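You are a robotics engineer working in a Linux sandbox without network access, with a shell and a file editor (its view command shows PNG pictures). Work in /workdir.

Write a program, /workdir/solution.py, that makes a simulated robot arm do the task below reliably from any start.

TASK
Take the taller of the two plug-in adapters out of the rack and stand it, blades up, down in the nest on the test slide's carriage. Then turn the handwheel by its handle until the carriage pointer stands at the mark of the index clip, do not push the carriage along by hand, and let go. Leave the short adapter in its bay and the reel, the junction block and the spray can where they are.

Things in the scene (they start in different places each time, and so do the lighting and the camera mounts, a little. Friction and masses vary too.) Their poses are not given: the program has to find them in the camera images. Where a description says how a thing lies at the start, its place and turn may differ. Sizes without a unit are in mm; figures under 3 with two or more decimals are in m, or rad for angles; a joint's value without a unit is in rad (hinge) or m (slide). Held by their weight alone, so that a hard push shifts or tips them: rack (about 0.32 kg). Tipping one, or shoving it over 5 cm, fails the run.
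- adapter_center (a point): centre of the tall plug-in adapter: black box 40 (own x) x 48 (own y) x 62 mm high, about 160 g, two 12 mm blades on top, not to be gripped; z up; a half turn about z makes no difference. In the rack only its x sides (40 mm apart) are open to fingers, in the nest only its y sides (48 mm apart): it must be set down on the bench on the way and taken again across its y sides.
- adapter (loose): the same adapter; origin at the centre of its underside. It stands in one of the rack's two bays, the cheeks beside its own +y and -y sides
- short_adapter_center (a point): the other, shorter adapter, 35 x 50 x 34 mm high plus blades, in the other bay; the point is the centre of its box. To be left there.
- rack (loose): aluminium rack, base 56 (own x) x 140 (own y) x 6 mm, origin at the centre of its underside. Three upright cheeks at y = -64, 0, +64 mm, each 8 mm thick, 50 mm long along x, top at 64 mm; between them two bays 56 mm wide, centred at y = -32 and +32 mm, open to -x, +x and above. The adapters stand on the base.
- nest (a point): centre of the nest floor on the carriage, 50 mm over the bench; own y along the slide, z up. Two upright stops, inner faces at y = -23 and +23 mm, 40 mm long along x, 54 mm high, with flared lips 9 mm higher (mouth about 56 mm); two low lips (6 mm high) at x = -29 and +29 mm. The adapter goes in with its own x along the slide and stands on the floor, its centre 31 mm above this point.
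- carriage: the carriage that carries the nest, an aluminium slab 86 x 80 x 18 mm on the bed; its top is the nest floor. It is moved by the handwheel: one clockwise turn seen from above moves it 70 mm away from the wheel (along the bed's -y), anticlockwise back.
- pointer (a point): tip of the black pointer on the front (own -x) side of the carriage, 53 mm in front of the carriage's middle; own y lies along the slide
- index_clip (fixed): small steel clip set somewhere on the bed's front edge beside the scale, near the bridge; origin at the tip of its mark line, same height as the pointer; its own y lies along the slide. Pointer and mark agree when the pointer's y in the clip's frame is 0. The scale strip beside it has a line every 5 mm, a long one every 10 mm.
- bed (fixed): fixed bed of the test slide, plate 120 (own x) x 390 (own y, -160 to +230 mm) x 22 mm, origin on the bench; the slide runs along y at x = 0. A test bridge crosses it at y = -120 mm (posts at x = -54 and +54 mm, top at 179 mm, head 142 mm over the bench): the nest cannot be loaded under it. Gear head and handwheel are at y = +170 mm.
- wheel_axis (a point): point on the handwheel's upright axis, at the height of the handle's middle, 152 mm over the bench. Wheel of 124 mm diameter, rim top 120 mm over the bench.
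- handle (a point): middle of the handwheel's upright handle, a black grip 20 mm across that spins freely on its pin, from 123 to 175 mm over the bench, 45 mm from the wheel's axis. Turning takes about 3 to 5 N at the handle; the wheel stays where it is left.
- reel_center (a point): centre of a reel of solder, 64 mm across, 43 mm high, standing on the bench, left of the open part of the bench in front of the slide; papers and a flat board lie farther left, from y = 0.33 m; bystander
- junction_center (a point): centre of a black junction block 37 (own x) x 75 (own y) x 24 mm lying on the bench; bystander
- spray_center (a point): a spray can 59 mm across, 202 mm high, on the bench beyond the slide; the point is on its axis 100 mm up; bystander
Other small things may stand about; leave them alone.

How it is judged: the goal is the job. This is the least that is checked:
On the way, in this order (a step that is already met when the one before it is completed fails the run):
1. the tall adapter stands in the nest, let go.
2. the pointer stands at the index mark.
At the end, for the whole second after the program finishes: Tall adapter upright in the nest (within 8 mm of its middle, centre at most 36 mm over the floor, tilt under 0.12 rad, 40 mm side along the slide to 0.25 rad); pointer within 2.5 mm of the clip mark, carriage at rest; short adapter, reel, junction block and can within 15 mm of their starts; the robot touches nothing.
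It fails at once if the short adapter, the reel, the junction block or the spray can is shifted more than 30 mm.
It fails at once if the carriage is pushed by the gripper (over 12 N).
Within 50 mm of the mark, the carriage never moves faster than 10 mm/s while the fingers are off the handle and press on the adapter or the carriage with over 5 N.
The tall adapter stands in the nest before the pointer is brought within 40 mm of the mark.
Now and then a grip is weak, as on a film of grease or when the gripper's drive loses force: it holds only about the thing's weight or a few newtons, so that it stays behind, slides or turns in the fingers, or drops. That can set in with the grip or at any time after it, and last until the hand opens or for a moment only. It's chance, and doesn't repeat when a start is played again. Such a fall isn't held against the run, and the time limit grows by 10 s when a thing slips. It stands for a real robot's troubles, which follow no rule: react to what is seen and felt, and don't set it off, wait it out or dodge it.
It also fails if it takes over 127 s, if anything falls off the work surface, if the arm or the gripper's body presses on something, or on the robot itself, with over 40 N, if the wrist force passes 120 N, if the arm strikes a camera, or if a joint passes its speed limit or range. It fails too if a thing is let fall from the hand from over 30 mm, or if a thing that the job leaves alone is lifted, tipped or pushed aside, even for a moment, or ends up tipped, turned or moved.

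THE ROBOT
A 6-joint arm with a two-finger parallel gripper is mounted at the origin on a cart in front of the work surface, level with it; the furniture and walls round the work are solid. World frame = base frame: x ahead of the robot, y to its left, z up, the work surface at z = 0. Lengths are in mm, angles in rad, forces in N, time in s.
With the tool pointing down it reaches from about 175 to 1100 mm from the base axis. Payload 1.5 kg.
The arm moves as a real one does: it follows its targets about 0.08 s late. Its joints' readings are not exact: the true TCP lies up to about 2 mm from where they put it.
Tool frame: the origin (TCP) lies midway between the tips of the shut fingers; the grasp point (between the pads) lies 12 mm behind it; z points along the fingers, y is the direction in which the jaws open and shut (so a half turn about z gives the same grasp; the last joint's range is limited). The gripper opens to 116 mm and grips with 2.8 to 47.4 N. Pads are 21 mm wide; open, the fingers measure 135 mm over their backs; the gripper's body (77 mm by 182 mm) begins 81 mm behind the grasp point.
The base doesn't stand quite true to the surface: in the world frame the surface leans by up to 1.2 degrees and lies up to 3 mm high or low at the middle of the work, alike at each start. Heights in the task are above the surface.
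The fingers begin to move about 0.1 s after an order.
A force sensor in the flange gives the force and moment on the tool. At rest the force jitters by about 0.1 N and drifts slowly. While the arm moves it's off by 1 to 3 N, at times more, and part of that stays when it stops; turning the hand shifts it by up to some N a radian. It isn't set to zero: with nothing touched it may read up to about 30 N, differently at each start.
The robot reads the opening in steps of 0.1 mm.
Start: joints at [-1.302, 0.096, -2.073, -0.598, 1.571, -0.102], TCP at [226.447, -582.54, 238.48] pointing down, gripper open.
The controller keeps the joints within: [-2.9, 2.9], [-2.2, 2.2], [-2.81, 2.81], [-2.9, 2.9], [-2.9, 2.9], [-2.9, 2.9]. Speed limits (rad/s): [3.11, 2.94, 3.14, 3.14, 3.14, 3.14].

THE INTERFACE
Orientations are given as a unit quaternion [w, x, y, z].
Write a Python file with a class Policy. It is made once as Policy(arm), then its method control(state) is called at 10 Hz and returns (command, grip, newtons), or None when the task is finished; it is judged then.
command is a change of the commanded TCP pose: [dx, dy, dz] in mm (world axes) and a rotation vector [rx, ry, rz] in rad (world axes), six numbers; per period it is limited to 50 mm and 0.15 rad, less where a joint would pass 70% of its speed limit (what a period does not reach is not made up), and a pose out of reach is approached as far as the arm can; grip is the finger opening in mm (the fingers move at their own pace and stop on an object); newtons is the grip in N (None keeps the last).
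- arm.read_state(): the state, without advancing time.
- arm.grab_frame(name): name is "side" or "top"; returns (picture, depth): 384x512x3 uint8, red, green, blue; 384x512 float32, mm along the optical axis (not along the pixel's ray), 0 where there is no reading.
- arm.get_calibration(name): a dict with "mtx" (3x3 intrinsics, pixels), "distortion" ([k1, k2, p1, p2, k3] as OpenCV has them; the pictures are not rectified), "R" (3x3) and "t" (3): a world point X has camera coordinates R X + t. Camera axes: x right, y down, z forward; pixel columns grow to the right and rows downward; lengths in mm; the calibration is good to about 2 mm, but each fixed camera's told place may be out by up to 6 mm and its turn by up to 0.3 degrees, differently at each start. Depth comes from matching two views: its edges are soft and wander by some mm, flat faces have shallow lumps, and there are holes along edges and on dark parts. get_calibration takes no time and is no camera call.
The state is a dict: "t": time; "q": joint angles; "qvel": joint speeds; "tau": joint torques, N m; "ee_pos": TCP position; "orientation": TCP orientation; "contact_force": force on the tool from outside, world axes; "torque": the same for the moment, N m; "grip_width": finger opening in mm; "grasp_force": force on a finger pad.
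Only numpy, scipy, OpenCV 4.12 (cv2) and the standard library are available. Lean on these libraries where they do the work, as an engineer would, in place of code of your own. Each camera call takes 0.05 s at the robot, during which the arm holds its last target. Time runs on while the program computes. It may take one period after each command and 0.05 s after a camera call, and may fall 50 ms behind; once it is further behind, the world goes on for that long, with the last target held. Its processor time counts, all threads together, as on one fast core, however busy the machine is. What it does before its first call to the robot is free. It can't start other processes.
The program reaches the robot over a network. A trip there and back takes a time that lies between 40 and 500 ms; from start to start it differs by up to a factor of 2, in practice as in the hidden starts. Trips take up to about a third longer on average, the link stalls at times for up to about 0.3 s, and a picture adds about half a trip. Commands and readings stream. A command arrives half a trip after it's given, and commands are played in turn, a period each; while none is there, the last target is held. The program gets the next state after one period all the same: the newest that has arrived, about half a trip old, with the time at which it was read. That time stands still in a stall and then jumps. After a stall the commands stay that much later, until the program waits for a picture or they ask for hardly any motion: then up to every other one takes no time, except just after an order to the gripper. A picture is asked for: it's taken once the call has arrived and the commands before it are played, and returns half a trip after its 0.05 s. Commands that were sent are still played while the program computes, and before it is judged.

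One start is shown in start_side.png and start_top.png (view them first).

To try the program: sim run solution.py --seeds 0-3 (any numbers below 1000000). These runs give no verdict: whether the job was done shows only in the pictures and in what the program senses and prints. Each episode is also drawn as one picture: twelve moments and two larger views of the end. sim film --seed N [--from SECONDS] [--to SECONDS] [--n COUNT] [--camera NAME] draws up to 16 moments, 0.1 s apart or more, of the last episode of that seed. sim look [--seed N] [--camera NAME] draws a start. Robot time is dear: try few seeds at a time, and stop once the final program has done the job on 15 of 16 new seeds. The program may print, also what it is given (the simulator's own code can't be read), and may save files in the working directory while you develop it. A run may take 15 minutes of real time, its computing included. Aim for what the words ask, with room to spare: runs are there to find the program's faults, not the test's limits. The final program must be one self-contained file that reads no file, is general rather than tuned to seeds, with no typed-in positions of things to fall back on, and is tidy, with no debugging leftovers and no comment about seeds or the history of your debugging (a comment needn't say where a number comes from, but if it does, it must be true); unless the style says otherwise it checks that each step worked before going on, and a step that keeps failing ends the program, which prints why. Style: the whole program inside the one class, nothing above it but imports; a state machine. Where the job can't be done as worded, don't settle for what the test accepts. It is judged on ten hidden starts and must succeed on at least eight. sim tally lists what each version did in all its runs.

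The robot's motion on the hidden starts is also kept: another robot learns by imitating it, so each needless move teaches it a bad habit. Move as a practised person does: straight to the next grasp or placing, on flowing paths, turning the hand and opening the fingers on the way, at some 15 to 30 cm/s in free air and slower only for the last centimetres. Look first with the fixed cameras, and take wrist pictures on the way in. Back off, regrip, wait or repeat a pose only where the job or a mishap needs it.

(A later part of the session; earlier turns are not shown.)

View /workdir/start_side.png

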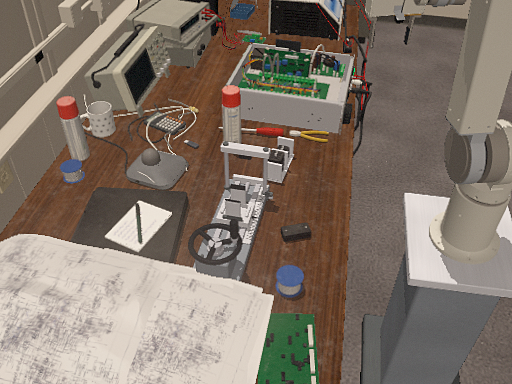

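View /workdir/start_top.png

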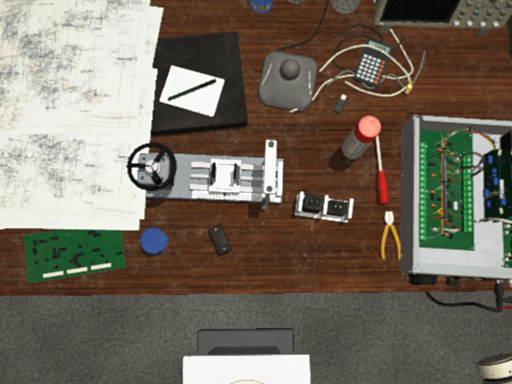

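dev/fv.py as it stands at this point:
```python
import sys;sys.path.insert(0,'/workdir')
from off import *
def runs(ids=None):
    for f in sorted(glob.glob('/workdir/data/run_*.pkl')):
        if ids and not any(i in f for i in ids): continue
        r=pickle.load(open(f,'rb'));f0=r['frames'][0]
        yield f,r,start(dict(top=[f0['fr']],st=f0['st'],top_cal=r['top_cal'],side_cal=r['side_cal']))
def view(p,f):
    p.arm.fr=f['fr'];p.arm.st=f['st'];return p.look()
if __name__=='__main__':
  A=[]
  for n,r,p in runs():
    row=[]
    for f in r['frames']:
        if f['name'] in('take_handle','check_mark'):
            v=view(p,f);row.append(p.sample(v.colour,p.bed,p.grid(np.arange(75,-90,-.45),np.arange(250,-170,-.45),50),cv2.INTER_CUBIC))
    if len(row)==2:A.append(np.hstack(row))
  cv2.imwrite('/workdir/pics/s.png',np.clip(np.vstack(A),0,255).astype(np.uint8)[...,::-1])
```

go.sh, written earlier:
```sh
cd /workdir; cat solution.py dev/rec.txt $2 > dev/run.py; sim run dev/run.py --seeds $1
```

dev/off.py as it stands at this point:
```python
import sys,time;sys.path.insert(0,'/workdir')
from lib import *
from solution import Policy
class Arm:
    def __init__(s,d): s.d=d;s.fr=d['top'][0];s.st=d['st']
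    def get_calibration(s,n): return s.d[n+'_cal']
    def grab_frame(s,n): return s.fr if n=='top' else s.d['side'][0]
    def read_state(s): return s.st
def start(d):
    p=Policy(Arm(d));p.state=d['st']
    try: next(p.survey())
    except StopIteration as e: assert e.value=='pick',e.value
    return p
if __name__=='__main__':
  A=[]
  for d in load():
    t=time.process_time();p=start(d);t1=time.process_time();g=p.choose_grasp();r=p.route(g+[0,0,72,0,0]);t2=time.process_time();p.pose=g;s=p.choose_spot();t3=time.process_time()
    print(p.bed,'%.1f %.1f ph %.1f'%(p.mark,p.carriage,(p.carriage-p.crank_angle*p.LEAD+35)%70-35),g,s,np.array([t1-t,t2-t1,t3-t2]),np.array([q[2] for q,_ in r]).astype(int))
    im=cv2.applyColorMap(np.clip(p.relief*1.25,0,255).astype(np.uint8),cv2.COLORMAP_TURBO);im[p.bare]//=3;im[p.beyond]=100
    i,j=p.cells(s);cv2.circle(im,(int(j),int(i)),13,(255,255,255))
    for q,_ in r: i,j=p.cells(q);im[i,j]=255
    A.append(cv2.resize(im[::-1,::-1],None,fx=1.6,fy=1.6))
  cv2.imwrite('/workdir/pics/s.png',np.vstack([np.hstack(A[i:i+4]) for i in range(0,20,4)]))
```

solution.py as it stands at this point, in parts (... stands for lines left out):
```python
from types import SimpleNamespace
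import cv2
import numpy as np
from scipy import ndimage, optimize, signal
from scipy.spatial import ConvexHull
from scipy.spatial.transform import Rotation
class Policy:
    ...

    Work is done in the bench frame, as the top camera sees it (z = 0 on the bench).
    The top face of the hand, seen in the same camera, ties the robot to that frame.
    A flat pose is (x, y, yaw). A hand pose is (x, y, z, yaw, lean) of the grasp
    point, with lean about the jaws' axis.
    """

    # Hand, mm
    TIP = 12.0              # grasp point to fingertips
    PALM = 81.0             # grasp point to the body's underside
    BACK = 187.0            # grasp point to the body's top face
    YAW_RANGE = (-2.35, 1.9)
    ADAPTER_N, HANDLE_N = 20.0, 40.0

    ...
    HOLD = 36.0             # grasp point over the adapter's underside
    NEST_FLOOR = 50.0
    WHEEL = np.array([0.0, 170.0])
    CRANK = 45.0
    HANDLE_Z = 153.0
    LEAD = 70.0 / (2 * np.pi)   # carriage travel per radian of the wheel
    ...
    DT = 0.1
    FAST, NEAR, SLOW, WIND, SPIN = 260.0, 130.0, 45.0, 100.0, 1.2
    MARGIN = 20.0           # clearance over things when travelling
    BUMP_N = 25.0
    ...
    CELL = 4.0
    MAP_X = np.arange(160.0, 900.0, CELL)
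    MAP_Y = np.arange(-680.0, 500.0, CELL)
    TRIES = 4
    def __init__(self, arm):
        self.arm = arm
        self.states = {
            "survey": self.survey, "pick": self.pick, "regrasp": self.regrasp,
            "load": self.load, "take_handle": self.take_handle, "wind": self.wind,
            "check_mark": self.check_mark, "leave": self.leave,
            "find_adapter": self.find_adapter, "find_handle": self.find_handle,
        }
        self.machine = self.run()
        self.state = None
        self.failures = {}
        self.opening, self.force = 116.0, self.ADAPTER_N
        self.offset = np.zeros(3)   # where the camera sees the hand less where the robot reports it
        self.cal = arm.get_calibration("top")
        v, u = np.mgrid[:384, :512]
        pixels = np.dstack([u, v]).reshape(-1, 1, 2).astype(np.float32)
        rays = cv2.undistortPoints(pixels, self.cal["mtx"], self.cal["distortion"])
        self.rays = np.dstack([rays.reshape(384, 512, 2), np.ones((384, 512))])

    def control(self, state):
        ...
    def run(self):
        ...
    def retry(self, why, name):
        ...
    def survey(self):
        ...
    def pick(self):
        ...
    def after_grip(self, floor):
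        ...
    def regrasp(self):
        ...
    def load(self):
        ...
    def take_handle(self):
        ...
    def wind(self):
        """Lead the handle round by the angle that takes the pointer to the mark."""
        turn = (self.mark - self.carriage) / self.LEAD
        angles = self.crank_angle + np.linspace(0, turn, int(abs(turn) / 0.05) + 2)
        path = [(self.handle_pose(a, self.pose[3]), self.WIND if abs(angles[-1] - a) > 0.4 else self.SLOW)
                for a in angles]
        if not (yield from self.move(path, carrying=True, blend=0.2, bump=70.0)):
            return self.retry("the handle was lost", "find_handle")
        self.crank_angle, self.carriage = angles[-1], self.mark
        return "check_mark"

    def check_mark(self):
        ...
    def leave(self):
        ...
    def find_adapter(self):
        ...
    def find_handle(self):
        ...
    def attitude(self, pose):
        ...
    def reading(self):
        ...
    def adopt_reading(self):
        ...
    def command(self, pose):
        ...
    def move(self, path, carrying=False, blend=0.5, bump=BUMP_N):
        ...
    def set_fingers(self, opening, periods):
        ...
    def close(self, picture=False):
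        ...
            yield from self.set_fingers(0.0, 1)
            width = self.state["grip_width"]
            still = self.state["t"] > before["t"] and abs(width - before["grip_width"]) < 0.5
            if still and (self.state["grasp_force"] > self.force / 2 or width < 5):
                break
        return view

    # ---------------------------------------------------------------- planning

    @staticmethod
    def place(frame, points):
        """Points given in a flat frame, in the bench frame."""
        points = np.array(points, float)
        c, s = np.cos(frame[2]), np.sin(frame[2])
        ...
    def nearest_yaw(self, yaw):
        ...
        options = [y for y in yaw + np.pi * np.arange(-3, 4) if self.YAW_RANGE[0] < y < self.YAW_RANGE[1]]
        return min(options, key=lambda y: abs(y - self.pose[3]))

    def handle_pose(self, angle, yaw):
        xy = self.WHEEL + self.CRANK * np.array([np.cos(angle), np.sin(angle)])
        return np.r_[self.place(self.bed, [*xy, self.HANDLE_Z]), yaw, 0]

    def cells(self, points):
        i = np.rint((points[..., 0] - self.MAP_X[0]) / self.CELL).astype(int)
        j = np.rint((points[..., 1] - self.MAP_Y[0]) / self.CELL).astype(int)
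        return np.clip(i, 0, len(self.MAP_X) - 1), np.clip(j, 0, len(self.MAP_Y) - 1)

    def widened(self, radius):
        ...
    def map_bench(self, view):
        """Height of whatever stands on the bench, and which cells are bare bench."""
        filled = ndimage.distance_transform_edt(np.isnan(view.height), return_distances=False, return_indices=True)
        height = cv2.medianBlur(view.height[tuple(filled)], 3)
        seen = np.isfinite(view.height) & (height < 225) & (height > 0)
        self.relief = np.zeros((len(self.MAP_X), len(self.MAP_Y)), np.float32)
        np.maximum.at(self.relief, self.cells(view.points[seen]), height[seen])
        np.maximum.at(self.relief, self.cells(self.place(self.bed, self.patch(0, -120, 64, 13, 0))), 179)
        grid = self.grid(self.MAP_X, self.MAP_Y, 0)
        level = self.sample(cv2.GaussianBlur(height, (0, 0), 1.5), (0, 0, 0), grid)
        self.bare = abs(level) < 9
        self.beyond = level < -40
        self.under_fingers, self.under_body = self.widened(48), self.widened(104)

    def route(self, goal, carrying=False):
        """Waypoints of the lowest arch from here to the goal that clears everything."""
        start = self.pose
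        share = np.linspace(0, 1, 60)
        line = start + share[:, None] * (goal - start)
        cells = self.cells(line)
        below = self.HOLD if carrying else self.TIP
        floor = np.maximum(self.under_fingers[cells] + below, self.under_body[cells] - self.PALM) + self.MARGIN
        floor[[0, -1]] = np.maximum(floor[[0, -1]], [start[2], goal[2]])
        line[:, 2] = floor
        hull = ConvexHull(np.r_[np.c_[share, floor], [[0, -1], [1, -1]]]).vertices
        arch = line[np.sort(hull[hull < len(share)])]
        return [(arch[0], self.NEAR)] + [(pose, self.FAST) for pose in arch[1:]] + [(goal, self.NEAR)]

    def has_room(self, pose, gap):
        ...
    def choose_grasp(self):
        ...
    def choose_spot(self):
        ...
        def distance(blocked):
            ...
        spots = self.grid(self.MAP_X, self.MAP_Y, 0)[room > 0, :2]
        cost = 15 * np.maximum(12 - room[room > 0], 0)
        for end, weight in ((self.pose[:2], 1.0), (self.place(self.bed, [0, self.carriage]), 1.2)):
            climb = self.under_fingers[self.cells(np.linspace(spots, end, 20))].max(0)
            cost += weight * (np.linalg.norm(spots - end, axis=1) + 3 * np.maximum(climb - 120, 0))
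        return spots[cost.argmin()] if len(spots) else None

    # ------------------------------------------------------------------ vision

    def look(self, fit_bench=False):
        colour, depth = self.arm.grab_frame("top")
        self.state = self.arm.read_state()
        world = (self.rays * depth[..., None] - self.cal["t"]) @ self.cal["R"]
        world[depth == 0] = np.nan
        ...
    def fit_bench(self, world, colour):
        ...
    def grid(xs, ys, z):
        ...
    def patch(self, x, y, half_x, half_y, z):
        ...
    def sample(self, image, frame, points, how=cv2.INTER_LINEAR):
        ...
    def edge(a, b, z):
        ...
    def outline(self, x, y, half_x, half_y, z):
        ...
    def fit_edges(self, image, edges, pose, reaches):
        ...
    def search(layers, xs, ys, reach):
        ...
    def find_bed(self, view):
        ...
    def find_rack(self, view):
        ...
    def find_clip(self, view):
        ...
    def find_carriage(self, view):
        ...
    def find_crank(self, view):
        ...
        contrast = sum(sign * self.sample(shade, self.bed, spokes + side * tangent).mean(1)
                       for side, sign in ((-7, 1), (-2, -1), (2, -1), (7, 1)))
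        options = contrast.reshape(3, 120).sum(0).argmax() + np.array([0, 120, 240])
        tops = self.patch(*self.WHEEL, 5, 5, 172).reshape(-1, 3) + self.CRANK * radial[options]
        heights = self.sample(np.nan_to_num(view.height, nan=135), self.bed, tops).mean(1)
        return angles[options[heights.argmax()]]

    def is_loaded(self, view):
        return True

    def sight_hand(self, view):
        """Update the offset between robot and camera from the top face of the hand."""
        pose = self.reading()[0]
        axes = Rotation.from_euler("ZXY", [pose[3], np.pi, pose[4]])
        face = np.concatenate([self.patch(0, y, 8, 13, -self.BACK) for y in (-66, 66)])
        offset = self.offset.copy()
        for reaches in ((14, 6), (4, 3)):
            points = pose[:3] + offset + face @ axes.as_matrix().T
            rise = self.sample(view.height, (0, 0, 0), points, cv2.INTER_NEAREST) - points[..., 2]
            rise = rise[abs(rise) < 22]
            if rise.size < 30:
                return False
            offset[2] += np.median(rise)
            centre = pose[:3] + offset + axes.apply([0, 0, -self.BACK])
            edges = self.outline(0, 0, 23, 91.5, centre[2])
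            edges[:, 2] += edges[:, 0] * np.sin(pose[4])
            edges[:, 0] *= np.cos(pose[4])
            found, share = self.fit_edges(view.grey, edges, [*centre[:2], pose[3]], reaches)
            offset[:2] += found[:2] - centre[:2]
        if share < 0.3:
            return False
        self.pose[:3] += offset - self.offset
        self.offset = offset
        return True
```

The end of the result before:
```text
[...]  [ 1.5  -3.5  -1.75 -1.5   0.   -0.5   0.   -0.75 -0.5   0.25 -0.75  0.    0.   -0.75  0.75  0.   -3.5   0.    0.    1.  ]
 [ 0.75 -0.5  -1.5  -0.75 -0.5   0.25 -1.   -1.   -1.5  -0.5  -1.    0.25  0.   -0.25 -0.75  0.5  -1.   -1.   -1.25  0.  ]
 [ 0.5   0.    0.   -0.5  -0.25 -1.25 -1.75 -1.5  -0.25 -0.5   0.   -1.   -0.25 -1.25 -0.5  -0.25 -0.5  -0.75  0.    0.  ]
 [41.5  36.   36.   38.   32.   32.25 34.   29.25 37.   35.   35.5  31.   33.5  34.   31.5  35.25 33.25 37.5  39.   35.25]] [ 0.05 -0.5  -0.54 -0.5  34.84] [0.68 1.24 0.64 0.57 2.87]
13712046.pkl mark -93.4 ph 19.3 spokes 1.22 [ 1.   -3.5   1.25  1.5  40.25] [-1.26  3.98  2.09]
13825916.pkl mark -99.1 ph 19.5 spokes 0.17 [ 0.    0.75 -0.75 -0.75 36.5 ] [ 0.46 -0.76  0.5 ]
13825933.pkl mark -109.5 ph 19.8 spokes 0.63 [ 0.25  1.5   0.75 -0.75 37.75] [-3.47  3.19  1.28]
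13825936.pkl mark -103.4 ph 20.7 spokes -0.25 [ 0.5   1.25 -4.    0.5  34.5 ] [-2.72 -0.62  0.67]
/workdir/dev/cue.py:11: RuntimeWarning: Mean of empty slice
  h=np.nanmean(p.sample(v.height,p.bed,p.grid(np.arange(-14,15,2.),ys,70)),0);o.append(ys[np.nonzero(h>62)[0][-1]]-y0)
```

```bash
cd /workdir; python3 - <<'E'
s=open('solution.py').read()
a=s.index("    # Hand, mm");b=s.index("    # ---------------------------------------------------------------- planning")
s=s[:a]+'''    # Hand, mm and N
    TIP = 12.0              # grasp point to fingertips
    PALM = 81.0             # grasp point to the body's underside
    BACK = 187.0            # grasp point to the body's top face
    YAW_RANGE = (-2.35, 1.9)
    OPEN = 72.0
    ADAPTER_N, HANDLE_N = 20.0, 40.0
    WEAK = 0.7              # share of the ordered pad force under which a grip is weak

    # Job, mm
    HOLD = 36.0             # grasp point over the adapter's underside
    NEST_FLOOR = 50.0
    WHEEL = np.array([0.0, 170.0])
    CRANK = 45.0
    HANDLE_Z = 153.0
    LEAD = 70.0 / (2 * np.pi)   # carriage travel per radian of the wheel
    ON_MARK = 1.2

    # Motion, mm/s and rad/s
    DT = 0.1
    FAST, NEAR, SLOW, WIND, SPIN = 260.0, 130.0, 45.0, 100.0, 1.2
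    MARGIN = 20.0           # mm over things when travelling
    BUMP_N = 35.0

    # Height map of the bench
    CELL = 4.0
    MAP_X = np.arange(160.0, 900.0, CELL)
    MAP_Y = np.arange(-680.0, 500.0, CELL)

    TRIES = 4

    def __init__(self, arm):
        self.arm = arm
        self.states = {
            "survey": self.survey, "pick": self.pick, "regrasp": self.regrasp,
            "load": self.load, "take_handle": self.take_handle, "wind": self.wind,
            "check_mark": self.check_mark, "leave": self.leave,
            "find_adapter": self.find_adapter, "put_down": self.put_down, "find_handle": self.find_handle,
        }
        self.machine = self.run()
        self.state = None
        self.failures = {}
        self.outcome = "done"
        self.opening, self.force = 116.0, self.ADAPTER_N
        self.held = None            # opening on the thing in the hand
        self.shaky = False          # the present grip has been felt to weaken
        self.offset = np.zeros(3)   # where the camera sees the hand less where the robot reports it
        self.cal = arm.get_calibration("top")
        v, u = np.mgrid[:384, :512]
        pixels = np.dstack([u, v]).reshape(-1, 1, 2).astype(np.float32)
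        rays = cv2.undistortPoints(pixels, self.cal["mtx"], self.cal["distortion"])
        self.rays = np.dstack([rays.reshape(384, 512, 2), np.ones((384, 512))])

    def control(self, state):
        self.state = state
        return next(self.machine, None)

    def run(self):
        name = "survey"
        while name in self.states:
            name = yield from self.states[name]()
        print(f"{self.state['t']:.1f} s: {name}")

    def retry(self, why, name):
        """Go on with state `name` after a failed step, unless that step keeps failing."""
        self.failures[why] = self.failures.get(why, 0) + 1
        if self.failures[why] >= self.TRIES:
            return f"stopped: {why}"
        print(f"{self.state['t']:.1f} s: {why}")
        return name

    # ------------------------------------------------------- states of the job

    def survey(self):
        """Find the bench, the slide, the clip and the tall adapter in one picture."""
        view = self.first_view = self.look(fit_bench=True)
        self.adopt_reading()
        self.bed, self.rack = self.find_bed(view), self.find_rack(view)
        if self.bed is None or self.rack is None:
            yield from self.wait(1)
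            return self.retry("the slide or the rack is not to be seen", "survey")
        self.mark = self.find_clip(view)
        self.carriage = self.find_carriage(view)
        self.crank_angle = self.find_crank(view)
        self.goal_angle = self.crank_angle + (self.mark - self.carriage) / self.LEAD
        self.map_bench(view)
        self.bay = max((-32, 32), key=lambda y: np.nanmedian(
            self.sample(view.height, self.rack, self.patch(0, y, 12, 14, 55))))
        self.grasp = self.grasp_in_rack(self.rack, 0.0)
        return "pick"

    def pick(self):
        """Go to the adapter, sight the hand on the way in, and grip."""
        if self.grasp is None:
            return "stopped: no room for the hand at the adapter"
        target = self.grasp.pose
        self.opening, self.force = self.grasp.opening, self.ADAPTER_N
        self.last_seen = target[:2]
        if not (yield from self.move(self.route(target + [0, 0, 72, 0, 0]))):
            return self.retry("the hand met something on its way", "find_adapter")
        if not self.sight_hand(self.look()):
            return self.retry("the hand is not to be seen", "pick")
        if not (yield from self.move([(target + [0, 0, 12, 0, 0], self.NEAR), (target, 2 * self.SLOW)])):
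            return self.retry("the fingers met something over the adapter", "find_adapter")
        yield from self.grip()
        if self.grasp.floor is None and self.held is not None and self.held > 36:
            return "put_down"
        return self.after_grip(self.grasp.floor)

    def after_grip(self, floor):
        """The opening tells which sides of the standing adapter are held."""
        for width, name in ((40, "regrasp"), (48, "load")):
            if self.held is not None and abs(self.held - width) < 3:
                self.hold = self.pose[2] - floor
                return name
        self.held = None
        return self.retry("the fingers did not close on the adapter", "find_adapter")

    def regrasp(self):
        """Stand the adapter on the bench, turn the hand about it, take its y sides."""
        down = self.choose_spot(self.hold - 1.5, [self.nearest_yaw(self.bed[2])], self.pose[4])
        if down is None:
            return "stopped: no free place on the bench"
        path = self.route(down + [0, 0, 16, 0, 0]) + [(down, self.SLOW)]
        if not ((yield from self.move(path)) and (yield from self.arrive())):
            return self.retry("the adapter did not reach the bench", "find_adapter")
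        yield from self.release(84.0)
        quarter = np.pi / 2 if down[3] - np.pi / 2 > self.YAW_RANGE[0] else -np.pi / 2
        if not (yield from self.move([(np.r_[down[:2], self.HOLD, down[3] - quarter, 0], self.NEAR)])):
            return self.retry("the hand met something while turning", "find_adapter")
        self.sight_hand((yield from self.grip(picture=True)))
        name = self.after_grip(0.0)
        return self.retry("the adapter turned with the hand", name) if name == "regrasp" else name

    def load(self):
        """Carry the adapter over the nest, lower it between the stops, let go."""
        nest = self.place(self.bed, [0, self.carriage, self.NEST_FLOOR + self.hold - 1.5])
        down = np.r_[nest, self.nearest_yaw(self.bed[2] - np.pi / 2), self.pose[4]]
        path = self.route(down + [0, 0, 90, 0, 0])
        path += [(down + [0, 0, 50, 0, 0], 60.0), (down + [0, 0, 12, 0, 0], 80.0), (down, self.SLOW)]
        if not ((yield from self.move(path, bump=20.0)) and (yield from self.arrive())):
            return self.retry("the adapter did not reach the nest's floor", "find_adapter")
        yield from self.release(self.OPEN)
        return "take_handle"

    def take_handle(self):
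        """Slide the open jaws round the handle and grip it; check the nest meanwhile."""
        target = self.handle_pose(self.crank_angle, self.nearest_yaw(self.bed[2] - np.pi / 2))
        before = target - np.r_[self.place((0, 0, self.bed[2]), [0, 35, 0]), 0, 0]
        risen = np.r_[self.pose[:2], max(self.pose[2], self.HANDLE_Z + 4), self.pose[3:]]
        doubtful = self.shaky
        self.opening, self.force = self.OPEN, self.HANDLE_N
        if not (yield from self.move([(risen, self.NEAR), (before, self.FAST), (target, self.NEAR)])):
            return self.retry("the hand met something on its way to the handle", "find_handle")
        view = yield from self.grip(picture=True)
        loaded = self.is_loaded(view)
        if loaded is False or (loaded is None and doubtful):
            self.held = None
            return self.retry("the adapter is not seen to stand in the nest", "find_adapter")
        if self.held is None or abs(self.held - 20) > 3:
            return self.retry("the fingers did not close on the handle", "find_handle")
        return "wind"

    def wind(self):
        """Lead the handle round by the angle that takes the pointer to the mark."""
        turn = self.goal_angle - self.crank_angle
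        angles = self.crank_angle + np.linspace(0, turn, int(abs(turn) / 0.05) + 2)
        path = [(self.handle_pose(angle, self.pose[3]), self.WIND if abs(self.goal_angle - angle) > 0.3 else self.SLOW)
                for angle in angles]
        for pose in self.stroke(path, blend=0.3):
            self.offset -= 0.06 * self.DT * self.felt()   # give way, so that the circle centres on the axis
            yield self.command(pose)
            if not self.holding() or self.shaky or np.linalg.norm(self.felt()) > 80:
                self.track_crank()
                return self.retry("the handle was not held", "find_handle")
            self.track_crank()
        self.crank_angle = self.goal_angle
        return "check_mark"

    def check_mark(self):
        """Still holding the handle, see where the carriage stands and wind on if need be."""
        yield from self.wait(3)
        view = self.look()
        if not self.holding():
            return self.retry("the handle was not held", "find_handle")
        error = self.carriage_error(view)
        if abs(error) > self.ON_MARK:
            self.goal_angle -= error / self.LEAD
            name = self.retry("the pointer is off the mark", "wind")
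            if name == "wind":
                return name
            self.outcome = name
        else:
            self.outcome = f"done, pointer {error:+.1f} mm from the mark"
        self.carriage = self.mark
        if self.is_loaded(view) is False:
            self.outcome = "stopped: the adapter does not stand in the nest"
        return "leave"

    def leave(self):
        """Let go of the handle and lift the hand off it."""
        yield from self.release(60.0)
        yield from self.move([(self.pose + [0, 0, 60, 0, 0], self.NEAR)], bump=np.inf)
        return self.outcome if self.state["grip_width"] > 25 else "stopped: the fingers did not open"

    # --------------------------------------------------- states after a mishap

    def find_adapter(self):
        """Take the arm out of the camera's view and see where the adapter has got to."""
        if self.holding():
            yield from self.back_off()
            if self.holding():
                self.grasp = SimpleNamespace(end_lean=self.pose[4], end_height=self.hold)
                return "put_down"
        yield from self.release(84.0, periods=0 if self.state["grip_width"] > 60 else 2)
        for side in (-160, 330):
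            park = np.r_[self.last_seen + [0, side], 165, self.nearest_yaw(self.bed[2] - np.pi / 2), 0]
            park[2] = max(park[2], self.floor(park))
            yield from self.move(self.route(park, rise=self.pose[2] + 60 if self.pose[2] < 160 else 0), bump=np.inf)
            yield from self.wait(2)
            view = self.look()
            self.tare = np.array(self.state["contact_force"])
            self.shaky = False
            if self.is_loaded(view):
                yield from self.move(self.route(self.over_nest(self.HANDLE_Z + 15)))
                return "take_handle"
            found = self.find_loose_adapter(view)
            if found is not None:
                self.grasp = self.grasp_loose(view, found)
                return "pick"
        return self.retry("the adapter is not to be seen", "find_adapter")

    def put_down(self):
        """Set a fallen or badly held adapter on a free place, righting it if it lay flat."""
        yaws = self.pose[3] + np.array([0, 0.5, -0.5, 1, -1, 1.5, -1.5])
        yaws = yaws[(yaws > self.YAW_RANGE[0] + 0.4) & (yaws < self.YAW_RANGE[1] - 0.4)]
        down = self.choose_spot(self.grasp.end_height, yaws, self.grasp.end_lean)
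        if down is None:
            return "stopped: no free place on the bench"
        path = self.route(down + [0, 0, 40, 0, 0], rise=self.pose[2] + 50) + [(down, self.SLOW)]
        if (yield from self.move(path, bump=60.0)):
            yield from self.arrive()
        if self.reading()[0][2] + self.offset[2] < down[2] + 25:
            yield from self.release(84.0)
        return self.retry("the adapter had to be put down afresh", "find_adapter")

    def find_handle(self):
        """Open the hand, take it off the wheel, and see where the handle was left."""
        yield from self.release(self.OPEN)
        yield from self.move(self.route(self.over_nest(205), rise=205), bump=np.inf)
        yield from self.wait(2)
        seen = self.find_crank(self.look())
        self.crank_angle += self.wrap(seen - self.crank_angle)
        self.carriage = self.mark + (self.crank_angle - self.goal_angle) * self.LEAD
        self.tare = np.array(self.state["contact_force"])
        self.shaky = False
        return "take_handle"

    # -------------------------------------------------------- motion and touch

    @staticmethod
    def wrap(angle):
        return (angle + np.pi) % (2 * np.pi) - np.pi

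    @staticmethod
    def attitude(pose):
        return Rotation.from_euler("ZXY", [pose[3], np.pi, pose[4]])

    def reading(self):
        """The hand pose that the robot reports (without the offset), and its world rotation."""
        turn = Rotation.from_quat(self.state["orientation"], scalar_first=True)
        point = self.state["ee_pos"] - turn.apply([0, 0, self.TIP]) - self.bench_origin
        axes = (self.bench_turn.inv() * turn).as_matrix()
        yaw = np.arctan2(axes[0, 1], -axes[1, 1])
        return np.r_[self.bench_turn.inv().apply(point), yaw, np.arcsin(axes[2, 0])], turn

    def adopt_reading(self):
        """Take the free, resting arm's pose for the commanded one, and its force for zero."""
        pose, turn = self.reading()
        self.pose = pose + [*self.offset, 0, 0]
        self.sent = np.array(self.state["ee_pos"]), turn
        self.tare = np.array(self.state["contact_force"])

    def command(self, pose):
        turn = self.bench_turn * self.attitude(pose)
        tcp = self.bench_turn.apply(pose[:3] - self.offset) + self.bench_origin + turn.apply([0, 0, self.TIP])
        step = np.r_[tcp - self.sent[0], (turn * self.sent[1].inv()).as_rotvec()]
        self.pose, self.sent = np.array(pose), (tcp, turn)
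        return step, self.opening, self.force

    def felt(self):
        return self.state["contact_force"] - self.tare

    def holding(self):
        """Whether the gripped thing is still between the pads; notes a grip that weakens."""
        if self.held is not None and self.state["grip_width"] < self.held - 5:
            self.held = None
        if self.held is not None:
            self.shaky |= self.state["grasp_force"] < self.WEAK * self.force
        return self.held is not None

    def still_carrying(self):
        """Follow the adapter in the hand, so that it can be looked for where it was lost."""
        if self.holding():
            self.last_seen = self.reading()[0][:2] + self.offset[:2]
        return self.held is not None

    def track_crank(self):
        """Follow the wheel's angle by where the hand is."""
        arm = self.reading()[0][:2] + self.offset[:2] - self.place(self.bed, self.WHEEL)
        self.crank_angle += self.wrap(np.arctan2(arm[1], arm[0]) - self.bed[2] - self.crank_angle)

    def stroke(self, path, blend=0.5):
        """One pose per period along (pose, speed) waypoints, smoothed over `blend` seconds."""
        poses = np.array([self.pose] + [pose for pose, _ in path])
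        steps = np.diff(poses, axis=0)
        spans = np.maximum(np.linalg.norm(steps[:, :3], axis=1) / [speed for _, speed in path],
                           np.linalg.norm(steps[:, 3:], axis=1) / self.SPIN)
        knots = np.r_[0, np.cumsum(spans + 1e-6)]
        periods = int(np.ceil((knots[-1] + 0.8 * blend) / self.DT))
        times = (np.arange(periods * 10 + 1) / 10) * self.DT - 0.4 * blend
        track = np.column_stack([np.interp(times, knots, column) for column in poses.T])
        window = signal.windows.hann(round(10 * blend / self.DT) + 1)
        track = ndimage.convolve1d(track, window / window.sum(), axis=0, mode="nearest")[10::10]
        track[-1] = poses[-1]
        return track

    def move(self, path, bump=BUMP_N):
        """Follow the path; False on a bump or if the adapter leaves the hand."""
        carrying = self.held is not None
        for pose in self.stroke(path):
            yield self.command(pose)
            if (carrying and not self.still_carrying()) or np.linalg.norm(self.felt()) > bump:
                return False
        return True

    def arrive(self):
        """Let the readings catch up with a descent; False if the adapter is lost or stays high."""
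        for _ in range(15):
            if not self.still_carrying():
                return False
            gap = self.reading()[0][2] + self.offset[2] - self.pose[2]
            if gap < 6:
                return True
            yield from self.wait(1)
        return gap < 10

    def back_off(self):
        """Lift what is held off whatever it met."""
        height = max(self.pose[2], self.reading()[0][2] + self.offset[2]) + 25
        yield from self.move([(np.r_[self.pose[:2], height, self.pose[3:]], self.NEAR)], bump=np.inf)

    def wait(self, periods):
        for _ in range(periods):
            yield np.zeros(6), self.opening, self.force

    def release(self, opening, periods=3):
        self.opening, self.held = opening, None
        yield from self.wait(periods)

    def grip(self, picture=False):
        """Shut the fingers, with a picture meanwhile if asked; a weak grip is made again."""
        self.tare = np.array(self.state["contact_force"])
        self.opening = 0.0
        yield from self.wait(2)
        view = self.look() if picture else None
        for attempt in range(self.TRIES):
            width = yield from self.fingers_settled()
            if width < 10 or self.state["grasp_force"] > self.WEAK * self.force or attempt == self.TRIES - 1:
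                break
            print(f"{self.state['t']:.1f} s: weak grip")
            yield from self.release(width + 20, periods=4)
            self.opening = 0.0
            yield from self.wait(9)
        self.held, self.shaky = (width if width >= 10 else None), False
        self.opening = max(width - 14, 0.0)   # if it slips out, the fingers stay wide of the blades
        return view

    def fingers_settled(self):
        """The opening once the closing fingers have stopped."""
        steady = 0
        for _ in range(30):
            before = self.state
            yield from self.wait(1)
            width, force = self.state["grip_width"], self.state["grasp_force"]
            if self.state["t"] > before["t"] + 0.03:
                steady = steady + 1 if abs(width - before["grip_width"]) < 0.5 and (force > 0.3 or width < 10) else 0
            if steady >= (1 if force > self.WEAK * self.force else 2):
                break
        return width

'''+s[b:]

a=s.index("    def cells(self");
s=s[:a]+'''    def over_nest(self, height):
        """Hand pose over the slide's loading place."""
        return np.r_[self.place(self.bed, [0, 10, height]), self.nearest_yaw(self.bed[2] - np.pi / 2), 0]

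'''+s[a:]
s=s.replace("""        grid = self.grid(self.MAP_X, self.MAP_Y, 0)
        level""","""        grid = self.grid(self.MAP_X, self.MAP_Y, 0)
        self.relief[np.linalg.norm(grid[..., :2] - self.place(self.bed, self.WHEEL), axis=-1) < 55] = 175
        level""")
a=s.index("    def route(self");b=s.index("    # ------------------------------------------------------------------ vision")
s=s[:a]+'''    def floor(self, poses):
        """Lowest height at which the hand, and what it holds, may travel."""
        cells = self.cells(poses)
        below = self.TIP if self.held is None else self.HOLD
        tilt = np.maximum(abs(poses[..., 4]) - 0.2, 0)
        palm = self.PALM * np.cos(tilt) - 90 * np.sin(tilt)
        return np.maximum(self.under_fingers[cells] + below, self.under_body[cells] - palm) + self.MARGIN

    def route(self, goal, rise=0.0):
        """Waypoints of the lowest arch to the goal that clears everything, starting at `rise` or higher."""
        share = np.linspace(0, 1, 60)
        line = self.pose + share[:, None] * (goal - self.pose)
        floor = self.floor(line)
        floor[[0, -1]] = np.maximum(floor[[0, -1]], [max(self.pose[2], rise), goal[2]])
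        line[:, 2] = floor
        hull = ConvexHull(np.r_[np.c_[share, floor], [[0, -1], [1, -1]]]).vertices
        arch = line[np.sort(hull[hull < len(share)])]
        return [(arch[0], self.NEAR)] + [(pose, self.FAST) for pose in arch[1:]] + [(goal, self.NEAR)]

    def has_room(self, pose, gap, opening=None):
        """Whether the hand's body, and the fingers if an opening is given, clear the height map by `gap`."""
        parts = [self.patch(0, 0, 23 + gap, 91 + gap, -self.PALM), self.patch(-39, 0, 16 + gap, 16 + gap, -self.PALM + 8)]
        if opening is not None:
            parts += [self.patch(0, side * (opening / 2 + 5), 10 + gap / 2, 5 + gap / 2, self.TIP - 8) for side in (-1, 1)]
        points = pose[:3] + self.attitude(pose).apply(np.vstack([part.reshape(-1, 3) for part in parts]))
        return np.all(points[:, 2] > self.relief[self.cells(points)] + 4)

    def first_with_room(self, grasps, fingers=True):
        """The first of the grasps that leaves ample room, else the first that leaves any."""
        for gap in (6, 1):
            for grasp in grasps:
                if self.has_room(grasp.pose, gap, grasp.opening if fingers else None):
                    return grasp
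        return None

    def grasp_in_rack(self, rack, x):
        """Across the x sides: upright if there is room, else leaning away from the bridge."""
        at = self.place(rack, [x, self.bay, 6 + self.HOLD])
        yaw = self.nearest_yaw(rack[2] - np.pi / 2)
        return self.first_with_room([SimpleNamespace(pose=np.r_[at, yaw, lean], opening=self.OPEN, floor=6.0)
                                     for lean in (0, 0.2, -0.2, 0.35, -0.35, 0.5, -0.5)], fingers=False)

    def grasp_loose(self, view, found):
        """Grasp for an adapter that has left the hand. `floor` is None unless it stands upright."""
        def grasp(z, yaw, lean, opening, floor=None, end_lean=0.0, end_height=28.0):
            return SimpleNamespace(pose=np.r_[found.pose[:2], z, yaw, lean], opening=opening,
                                   floor=floor, end_lean=end_lean, end_height=end_height)

        along = found.pose[2]   # the long side's direction; at this hand yaw the jaws span the short side
        short, long = self.nearest_yaw(along), self.nearest_yaw(along + np.pi / 2)
        x, y = self.place((0, 0, -self.rack[2]), found.pose[:2] - self.rack[:2])
        if abs(x) < 16 and abs(y - self.bay) < 10 and 58 < found.top < 78:
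            return self.grasp_in_rack(self.rack, x)
        on_bench = np.mean(self.bare[self.cells(self.place(found.pose, self.patch(0, 0, 14, 14, 0)))]) > 0.7
        options = []
        if on_bench and found.top > 55:
            options += [grasp(z, yaw, lean, opening, floor=0.0)
                        for lean in (0, 0.3, -0.3) for z in (self.HOLD, 46)
                        for yaw, opening in ((long, self.OPEN), (short, self.OPEN), (long, 60), (short, 54))]
        elif on_bench:
            lean = -np.pi / 4 * np.sign(np.cos(short - self.blade_direction(view, found)))
            options += [grasp(found.top / 2 + 4, short, lean, opening, end_lean=-lean, end_height=30.0)
                        for opening in (self.OPEN, 60)]
        options += [grasp(max(found.top - depth, 20), yaw, 0, opening)
                    for depth in (20, 10) for yaw, opening in ((short, self.OPEN), (long, 84), (short, 60))]
        return self.first_with_room(options)

    def choose_spot(self, height, yaws, lean):
        """Hand pose on the bench with room to turn, least off the way to the nest."""
        def distance(blocked):
            return ndimage.distance_transform_edt(~blocked) * self.CELL

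        brink = distance(self.beyond)
        things = ~self.bare & (brink > 16)
        room = np.minimum.reduce([distance(things) - 52, distance(self.relief > 100) - 96, brink - 45])
        spots = self.grid(self.MAP_X, self.MAP_Y, 0)[room > 0, :2]
        ample = 12 if abs(lean) < 0.6 else 35
        cost = 15 * np.maximum(ample - room[room > 0], 0)
        for end, weight in ((self.pose[:2], 1.0), (self.place(self.bed, [0, self.carriage]), 1.2)):
            climb = self.under_fingers[self.cells(np.linspace(spots, end, 20))].max(0)
            cost += weight * (np.linalg.norm(spots - end, axis=1) + 3 * np.maximum(climb - 120, 0))
        for spot in spots[np.argsort(cost)[:600:3]]:
            for yaw in yaws:
                pose = np.r_[spot, height, yaw, lean]
                if self.has_room(pose, 4):
                    return pose
        return None

'''+s[b:]
s=s.replace('''    def is_loaded(self, view):
        return True
''','''    def carriage_error(self, view):
        """Carriage past the mark towards the wheel; the bridge may hide any one of the three cues."""
        shifts = np.arange(-12, 12.1, 0.25)
        near = abs(shifts) <= 4.5
        shade = np.log(view.grey + 10)

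        def peak(image, xs, y, z, sigma, order):
            strip = self.sample(image, self.bed, self.grid(xs, self.mark + y + shifts, z), cv2.INTER_CUBIC).mean(0)
            return shifts[near][ndimage.gaussian_filter1d(strip, sigma, order=order)[near].argmax()]

        pointer = peak(view.grey, np.arange(-50, -44.9, 0.5), 0, 28, 8, 2)
        lip = peak(shade, np.arange(-14, 15), 26.5, 108, 7, 2)
        slab = peak(-shade, np.r_[np.arange(-41, -26), np.arange(33, 42)], 39.5, 50, 4, 1)
        return np.median([pointer, lip, slab])

    def is_loaded(self, view):
        """Whether the adapter's dark top is at its height over the nest; None if that is hidden."""
        top = self.patch(0, self.carriage, 15, 11, self.NEST_FLOOR + 62)
        cover = (view.height > 200) | ((view.height > 150) & (view.grey > 100))
        clear = self.sample(np.float32(ndimage.binary_dilation(cover, iterations=5)), self.bed, top) < 0.5
        heights = self.sample(view.height, self.bed, top, cv2.INTER_NEAREST)[clear]
        if np.isfinite(heights).mean() * clear.mean() < 0.3 if clear.any() else True:
            return None
        dark = np.mean(self.sample(view.grey, self.bed, top)[clear] < 100)
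        return bool(dark > 0.8 and abs(np.nanmedian(heights) - self.NEST_FLOOR - 62) < 10)

    def find_loose_adapter(self, view):
        """Footprint and top of the dark box that has appeared since the survey, or is in its bay."""
        grid = self.grid(self.MAP_X, self.MAP_Y, 0)
        tint = np.log((view.colour[..., 0] + 5) / (view.colour[..., 2] + 5))
        wood = np.median(self.sample(tint, (0, 0, 0), grid)[self.bare])
        arm = ndimage.binary_dilation(view.height > 190, iterations=3)
        black = (view.grey < 90) & (tint < 0.6 * wood) & ~arm
        local = self.place((0, 0, -self.rack[2]), view.points[..., :2] - self.rack[:2])
        in_bay = (abs(local[..., 0]) < 30) & (abs(local[..., 1] - self.bay) < 27) & (view.height > 30)
        core = ndimage.binary_opening(black & ((view.height > self.first_view.height + 14) | in_bay), iterations=2)
        labels, count = ndimage.label(core)
        sizes = ndimage.sum_labels(core, labels, np.arange(1, count + 1))
        if count == 0 or sizes.max() < 110:
            return None
        core = labels == 1 + sizes.argmax()
        top = np.percentile(view.height[ndimage.binary_erosion(core, iterations=2)], 60)
        centre = (*np.median(view.points[core], axis=0)[:2], 0)
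        around = ndimage.binary_dilation(core, iterations=4)
        if np.any(ndimage.binary_dilation(arm, iterations=2) & around):
            return None
        # Only over the footprint do both the top and the underside fall inside the silhouette.
        silhouette = np.float32(ndimage.binary_closing(black & around, iterations=1))
        span = np.arange(-60, 61)
        inside = [self.sample(silhouette, centre, self.grid(span, span, z)) > 0.5 for z in (top, max(top - 62, 0))]
        footprint = ndimage.binary_opening(ndimage.binary_fill_holes(inside[0] & inside[1]), iterations=5)
        if not footprint.any():
            return None
        middle, (a, b), degrees = cv2.minAreaRect(np.float32(span[np.argwhere(footprint)]))
        return SimpleNamespace(pose=np.r_[np.add(centre[:2], middle), np.radians(degrees + 90 * (b > a))], top=top)

    def blade_direction(self, view, found):
        """Direction of the end of a lying adapter from which bright blades stick out."""
        def glint(side):
            blue = self.sample(view.colour[..., 2].copy(), found.pose, self.patch(side * 38, 0, 5, 10, found.top / 2))
            return np.percentile(blue, 92)

        return found.pose[2] + np.pi * (glint(-1) > glint(1))
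''')
s=s.replace('''        axes = Rotation.from_euler("ZXY", [pose[3], np.pi, pose[4]])
        face''','''        axes = self.attitude(pose)
        face''')
open('solution.py','w').write(s)
E
sed -i 's/g=p.choose_grasp()/g=p.grasp.pose/; s/s=p.choose_spot()/s=p.choose_spot(34,[0],0)[:2]/' dev/off.py; cd dev; python3 off.py | cut -c1-130 | head -20
cat > ld.py <<'E'
from fv import *
for n,r,p in runs():
    o=[]
    for f in r['frames']:
        v=view(p,f)
        if f['name']=='check_mark':p.carriage=p.mark
        o.append((f['name'],p.is_loaded(v)))
    print(n[-12:],o)
E
python3 ld.py
```

```text
[602.31 -12.59   0.26] -103.4 -10.2 ph 20.7 [ 466.63 -247.16   42.     -1.67    0.  ] [484. -64.] [0.27 0.   0.01] [249 256 256 11
[645.03  52.06   0.13] -107.4 -4.6 ph 20.3 [ 473.21 -162.25   42.     -1.73    0.  ] [524.  40.] [0.27 0.   0.01] [241 114 114]
[580.06  71.67  -0.06] -99.1 10.1 ph 19.5 [ 456.6  -174.34   42.     -1.52    0.  ] [456. 112.] [0.28 0.   0.01] [239 114 114]
[602.   80.   -0.1] -93.4 1.2 ph 19.3 [ 456.75 -290.24   42.     -1.75    0.  ] [480.  80.] [0.28 0.   0.01] [241 155 114 114]
[637.07  31.48   0.21] -109.1 16.0 ph 19.5 [ 461.5  -194.04   42.     -1.93    0.  ] [512. -20.] [0.26 0.   0.01] [238 114 114]
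[621.95 -32.07  -0.01] -94.5 -7.2 ph 19.6 [ 423.74 -130.24   42.     -1.47    0.  ] [500. -44.] [0.27 0.   0.01] [239 251 251 114 
[638.18  16.78   0.05] -100.9 -2.8 ph 20.0 [ 476.18 -197.98   42.     -1.98    0.  ] [512.  -8.] [0.26 0.   0.01] [236 238 238 114
[607.77   0.99   0.01] -108.4 18.6 ph 20.2 [ 421.08 -184.98   42.     -1.74    0.  ] [468.  76.] [0.28 0.   0.01] [241 246 246 114
[581.08  -5.81  -0.09] -93.5 -12.9 ph 18.8 [ 400.47 -116.13   42.     -1.21    0.  ] [472.  60.] [0.27 0.   0.01] [243 114 114]
[625.62  -0.51   0.05] -94.6 15.0 ph 20.1 [ 461.73 -158.78   42.     -1.55    0.  ] [400. -72.] [0.28 0.   0.01] [240 243 243 242 
[587.6   82.46  -0.05] -107.9 17.6 ph 20.3 [ 468.07 -114.91   42.     -1.54    0.  ] [460. 124.] [0.27 0.   0.01] [237 118 114]
[557.29 -78.78  -0.05] -108.6 -6.6 ph 19.4 [ 384.61 -202.85   42.     -1.81    0.  ] [448. -48.] [0.27 0.   0.01] [250 245 118 114
[647.82 -16.5    0.25] -104.2 4.4 ph 19.9 [ 500.23 -190.04   42.     -1.63    0.  ] [516. -20.] [0.28 0.   0.01] [243 114 114]
[610.24 -19.06   0.  ] -92.1 -10.6 ph 20.1 [ 480.4  -287.58   42.     -1.63    0.  ] [ 440. -120.] [0.29 0.   0.01] [239 154 114 1
[512.59  58.03   0.2 ] -113.8 -6.1 ph 20.5 [ 535.44 -207.34   42.     -1.49    0.  ] [364. -68.] [0.28 0.   0.01] [241 114 114]
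[601.41 -75.42   0.04] -120.1 18.5 ph 20.1 [ 443.97 -203.31   42.     -1.95   -0.2 ] [476. -96.] [0.28 0.   0.01] [241 118 114]
[517.7   -2.55  -0.07] -103.8 2.9 ph 18.8 [ 398.33 -221.31   42.     -1.19    0.  ] [384.  64.] [0.27 0.   0.01] [251 118 114]
[618.24  68.08   0.05] -108.1 -4.9 ph 20.0 [ 421.61 -265.07   42.     -2.08    0.  ] [500.  80.] [0.3  0.   0.01] [248 153 114 114
[601.    25.97  -0.07] -98.1 9.9 ph 20.2 [ 493.58 -218.39   42.     -2.01    0.  ] [420. -88.] [0.29 0.   0.01] [244 239 114 114]
[592.63 -72.26   0.11] -119.5 -3.6 ph 19.5 [ 352.08 -273.15   42.     -1.92    0.  ] [ 456. -116.] [0.28 0.   0.01] [236 114 114]
13712046.pkl [('survey', False), ('pick', False), ('regrasp', False), ('take_handle', True), ('check_mark', True)]
13825916.pkl [('survey', False), ('pick', False), ('regrasp', False), ('take_handle', True), ('check_mark', True)]
13825933.pkl [('survey', False), ('pick', False), ('regrasp', False), ('take_handle', True), ('check_mark', None)]
13825934.pkl [('survey', False), ('pick', False), ('regrasp', None), ('find_adapter', None)]
13825936.pkl [('survey', False), ('pick', False), ('regrasp', False), ('take_handle', True), ('check_mark', True)]
```

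```bash
cd /workdir; python3 - <<'E'
s=open('solution.py').read()
s=s.replace("""max(width - 14, 0.0)   # if it slips out, the fingers stay wide of the blades""","""max(width - 2, 0.0)   # if the thing slips out, the fingers do not snap shut over it""")
s=s.replace("""self.state["grip_width"] < self.held - 5:""","""self.state["grip_width"] < self.held - 1 and self.state["grasp_force"] < 1:""")
s=s.replace("""        nest = self.place(self.bed, [0, self.carriage, self.NEST""","""        if self.carriage < -45:
            return "stopped: the nest is too near the bridge to be loaded"
        nest = self.place(self.bed, [0, self.carriage, self.NEST""")
open('solution.py','w').write(s)
E
bash dev/go.sh 21-22
```

```text
seed 21: ran (25.17 s, 0.25 s of it while the program computed)
  peaks (forces smoothed over 0.04 s; joint_speed as a share of its limit): {'wrist_N': 34.55, 'joint_speed': 0.38}
  printed:
    0.0>survey 0.3>pick id 14181160 [off True [4.3 4.  6.4] ] 5.1>regrasp [off True [4.9 4.9 6.4] ] 11.2>load 15.1>take_handle 17.9>wind 21.6>check_mark 22.4>leave 23.6 s: done, pointer -0.2 mm from the mark
seed 22: ran (25.23 s, 0.28 s of it while the program computed)
  peaks (forces smoothed over 0.04 s; joint_speed as a share of its limit): {'wrist_N': 35.83, 'joint_speed': 0.38}
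  printed:
    0.0>survey 0.2>pick id 14181144 [off True [-2.3 -2.6 -0.1] ] 5.2>regrasp [off True [-0.1 -2.7 -0.8] ] 10.9>load 14.2>take_handle 16.8>wind 21.7>check_mark 22.4>leave 23.6 s: done, pointer -0.2 mm from the mark
seed 21 drawn, picture: /workdir/pics/film_28_21.png
seed 22 drawn, picture: /workdir/pics/film_28_22.png
2 run
```

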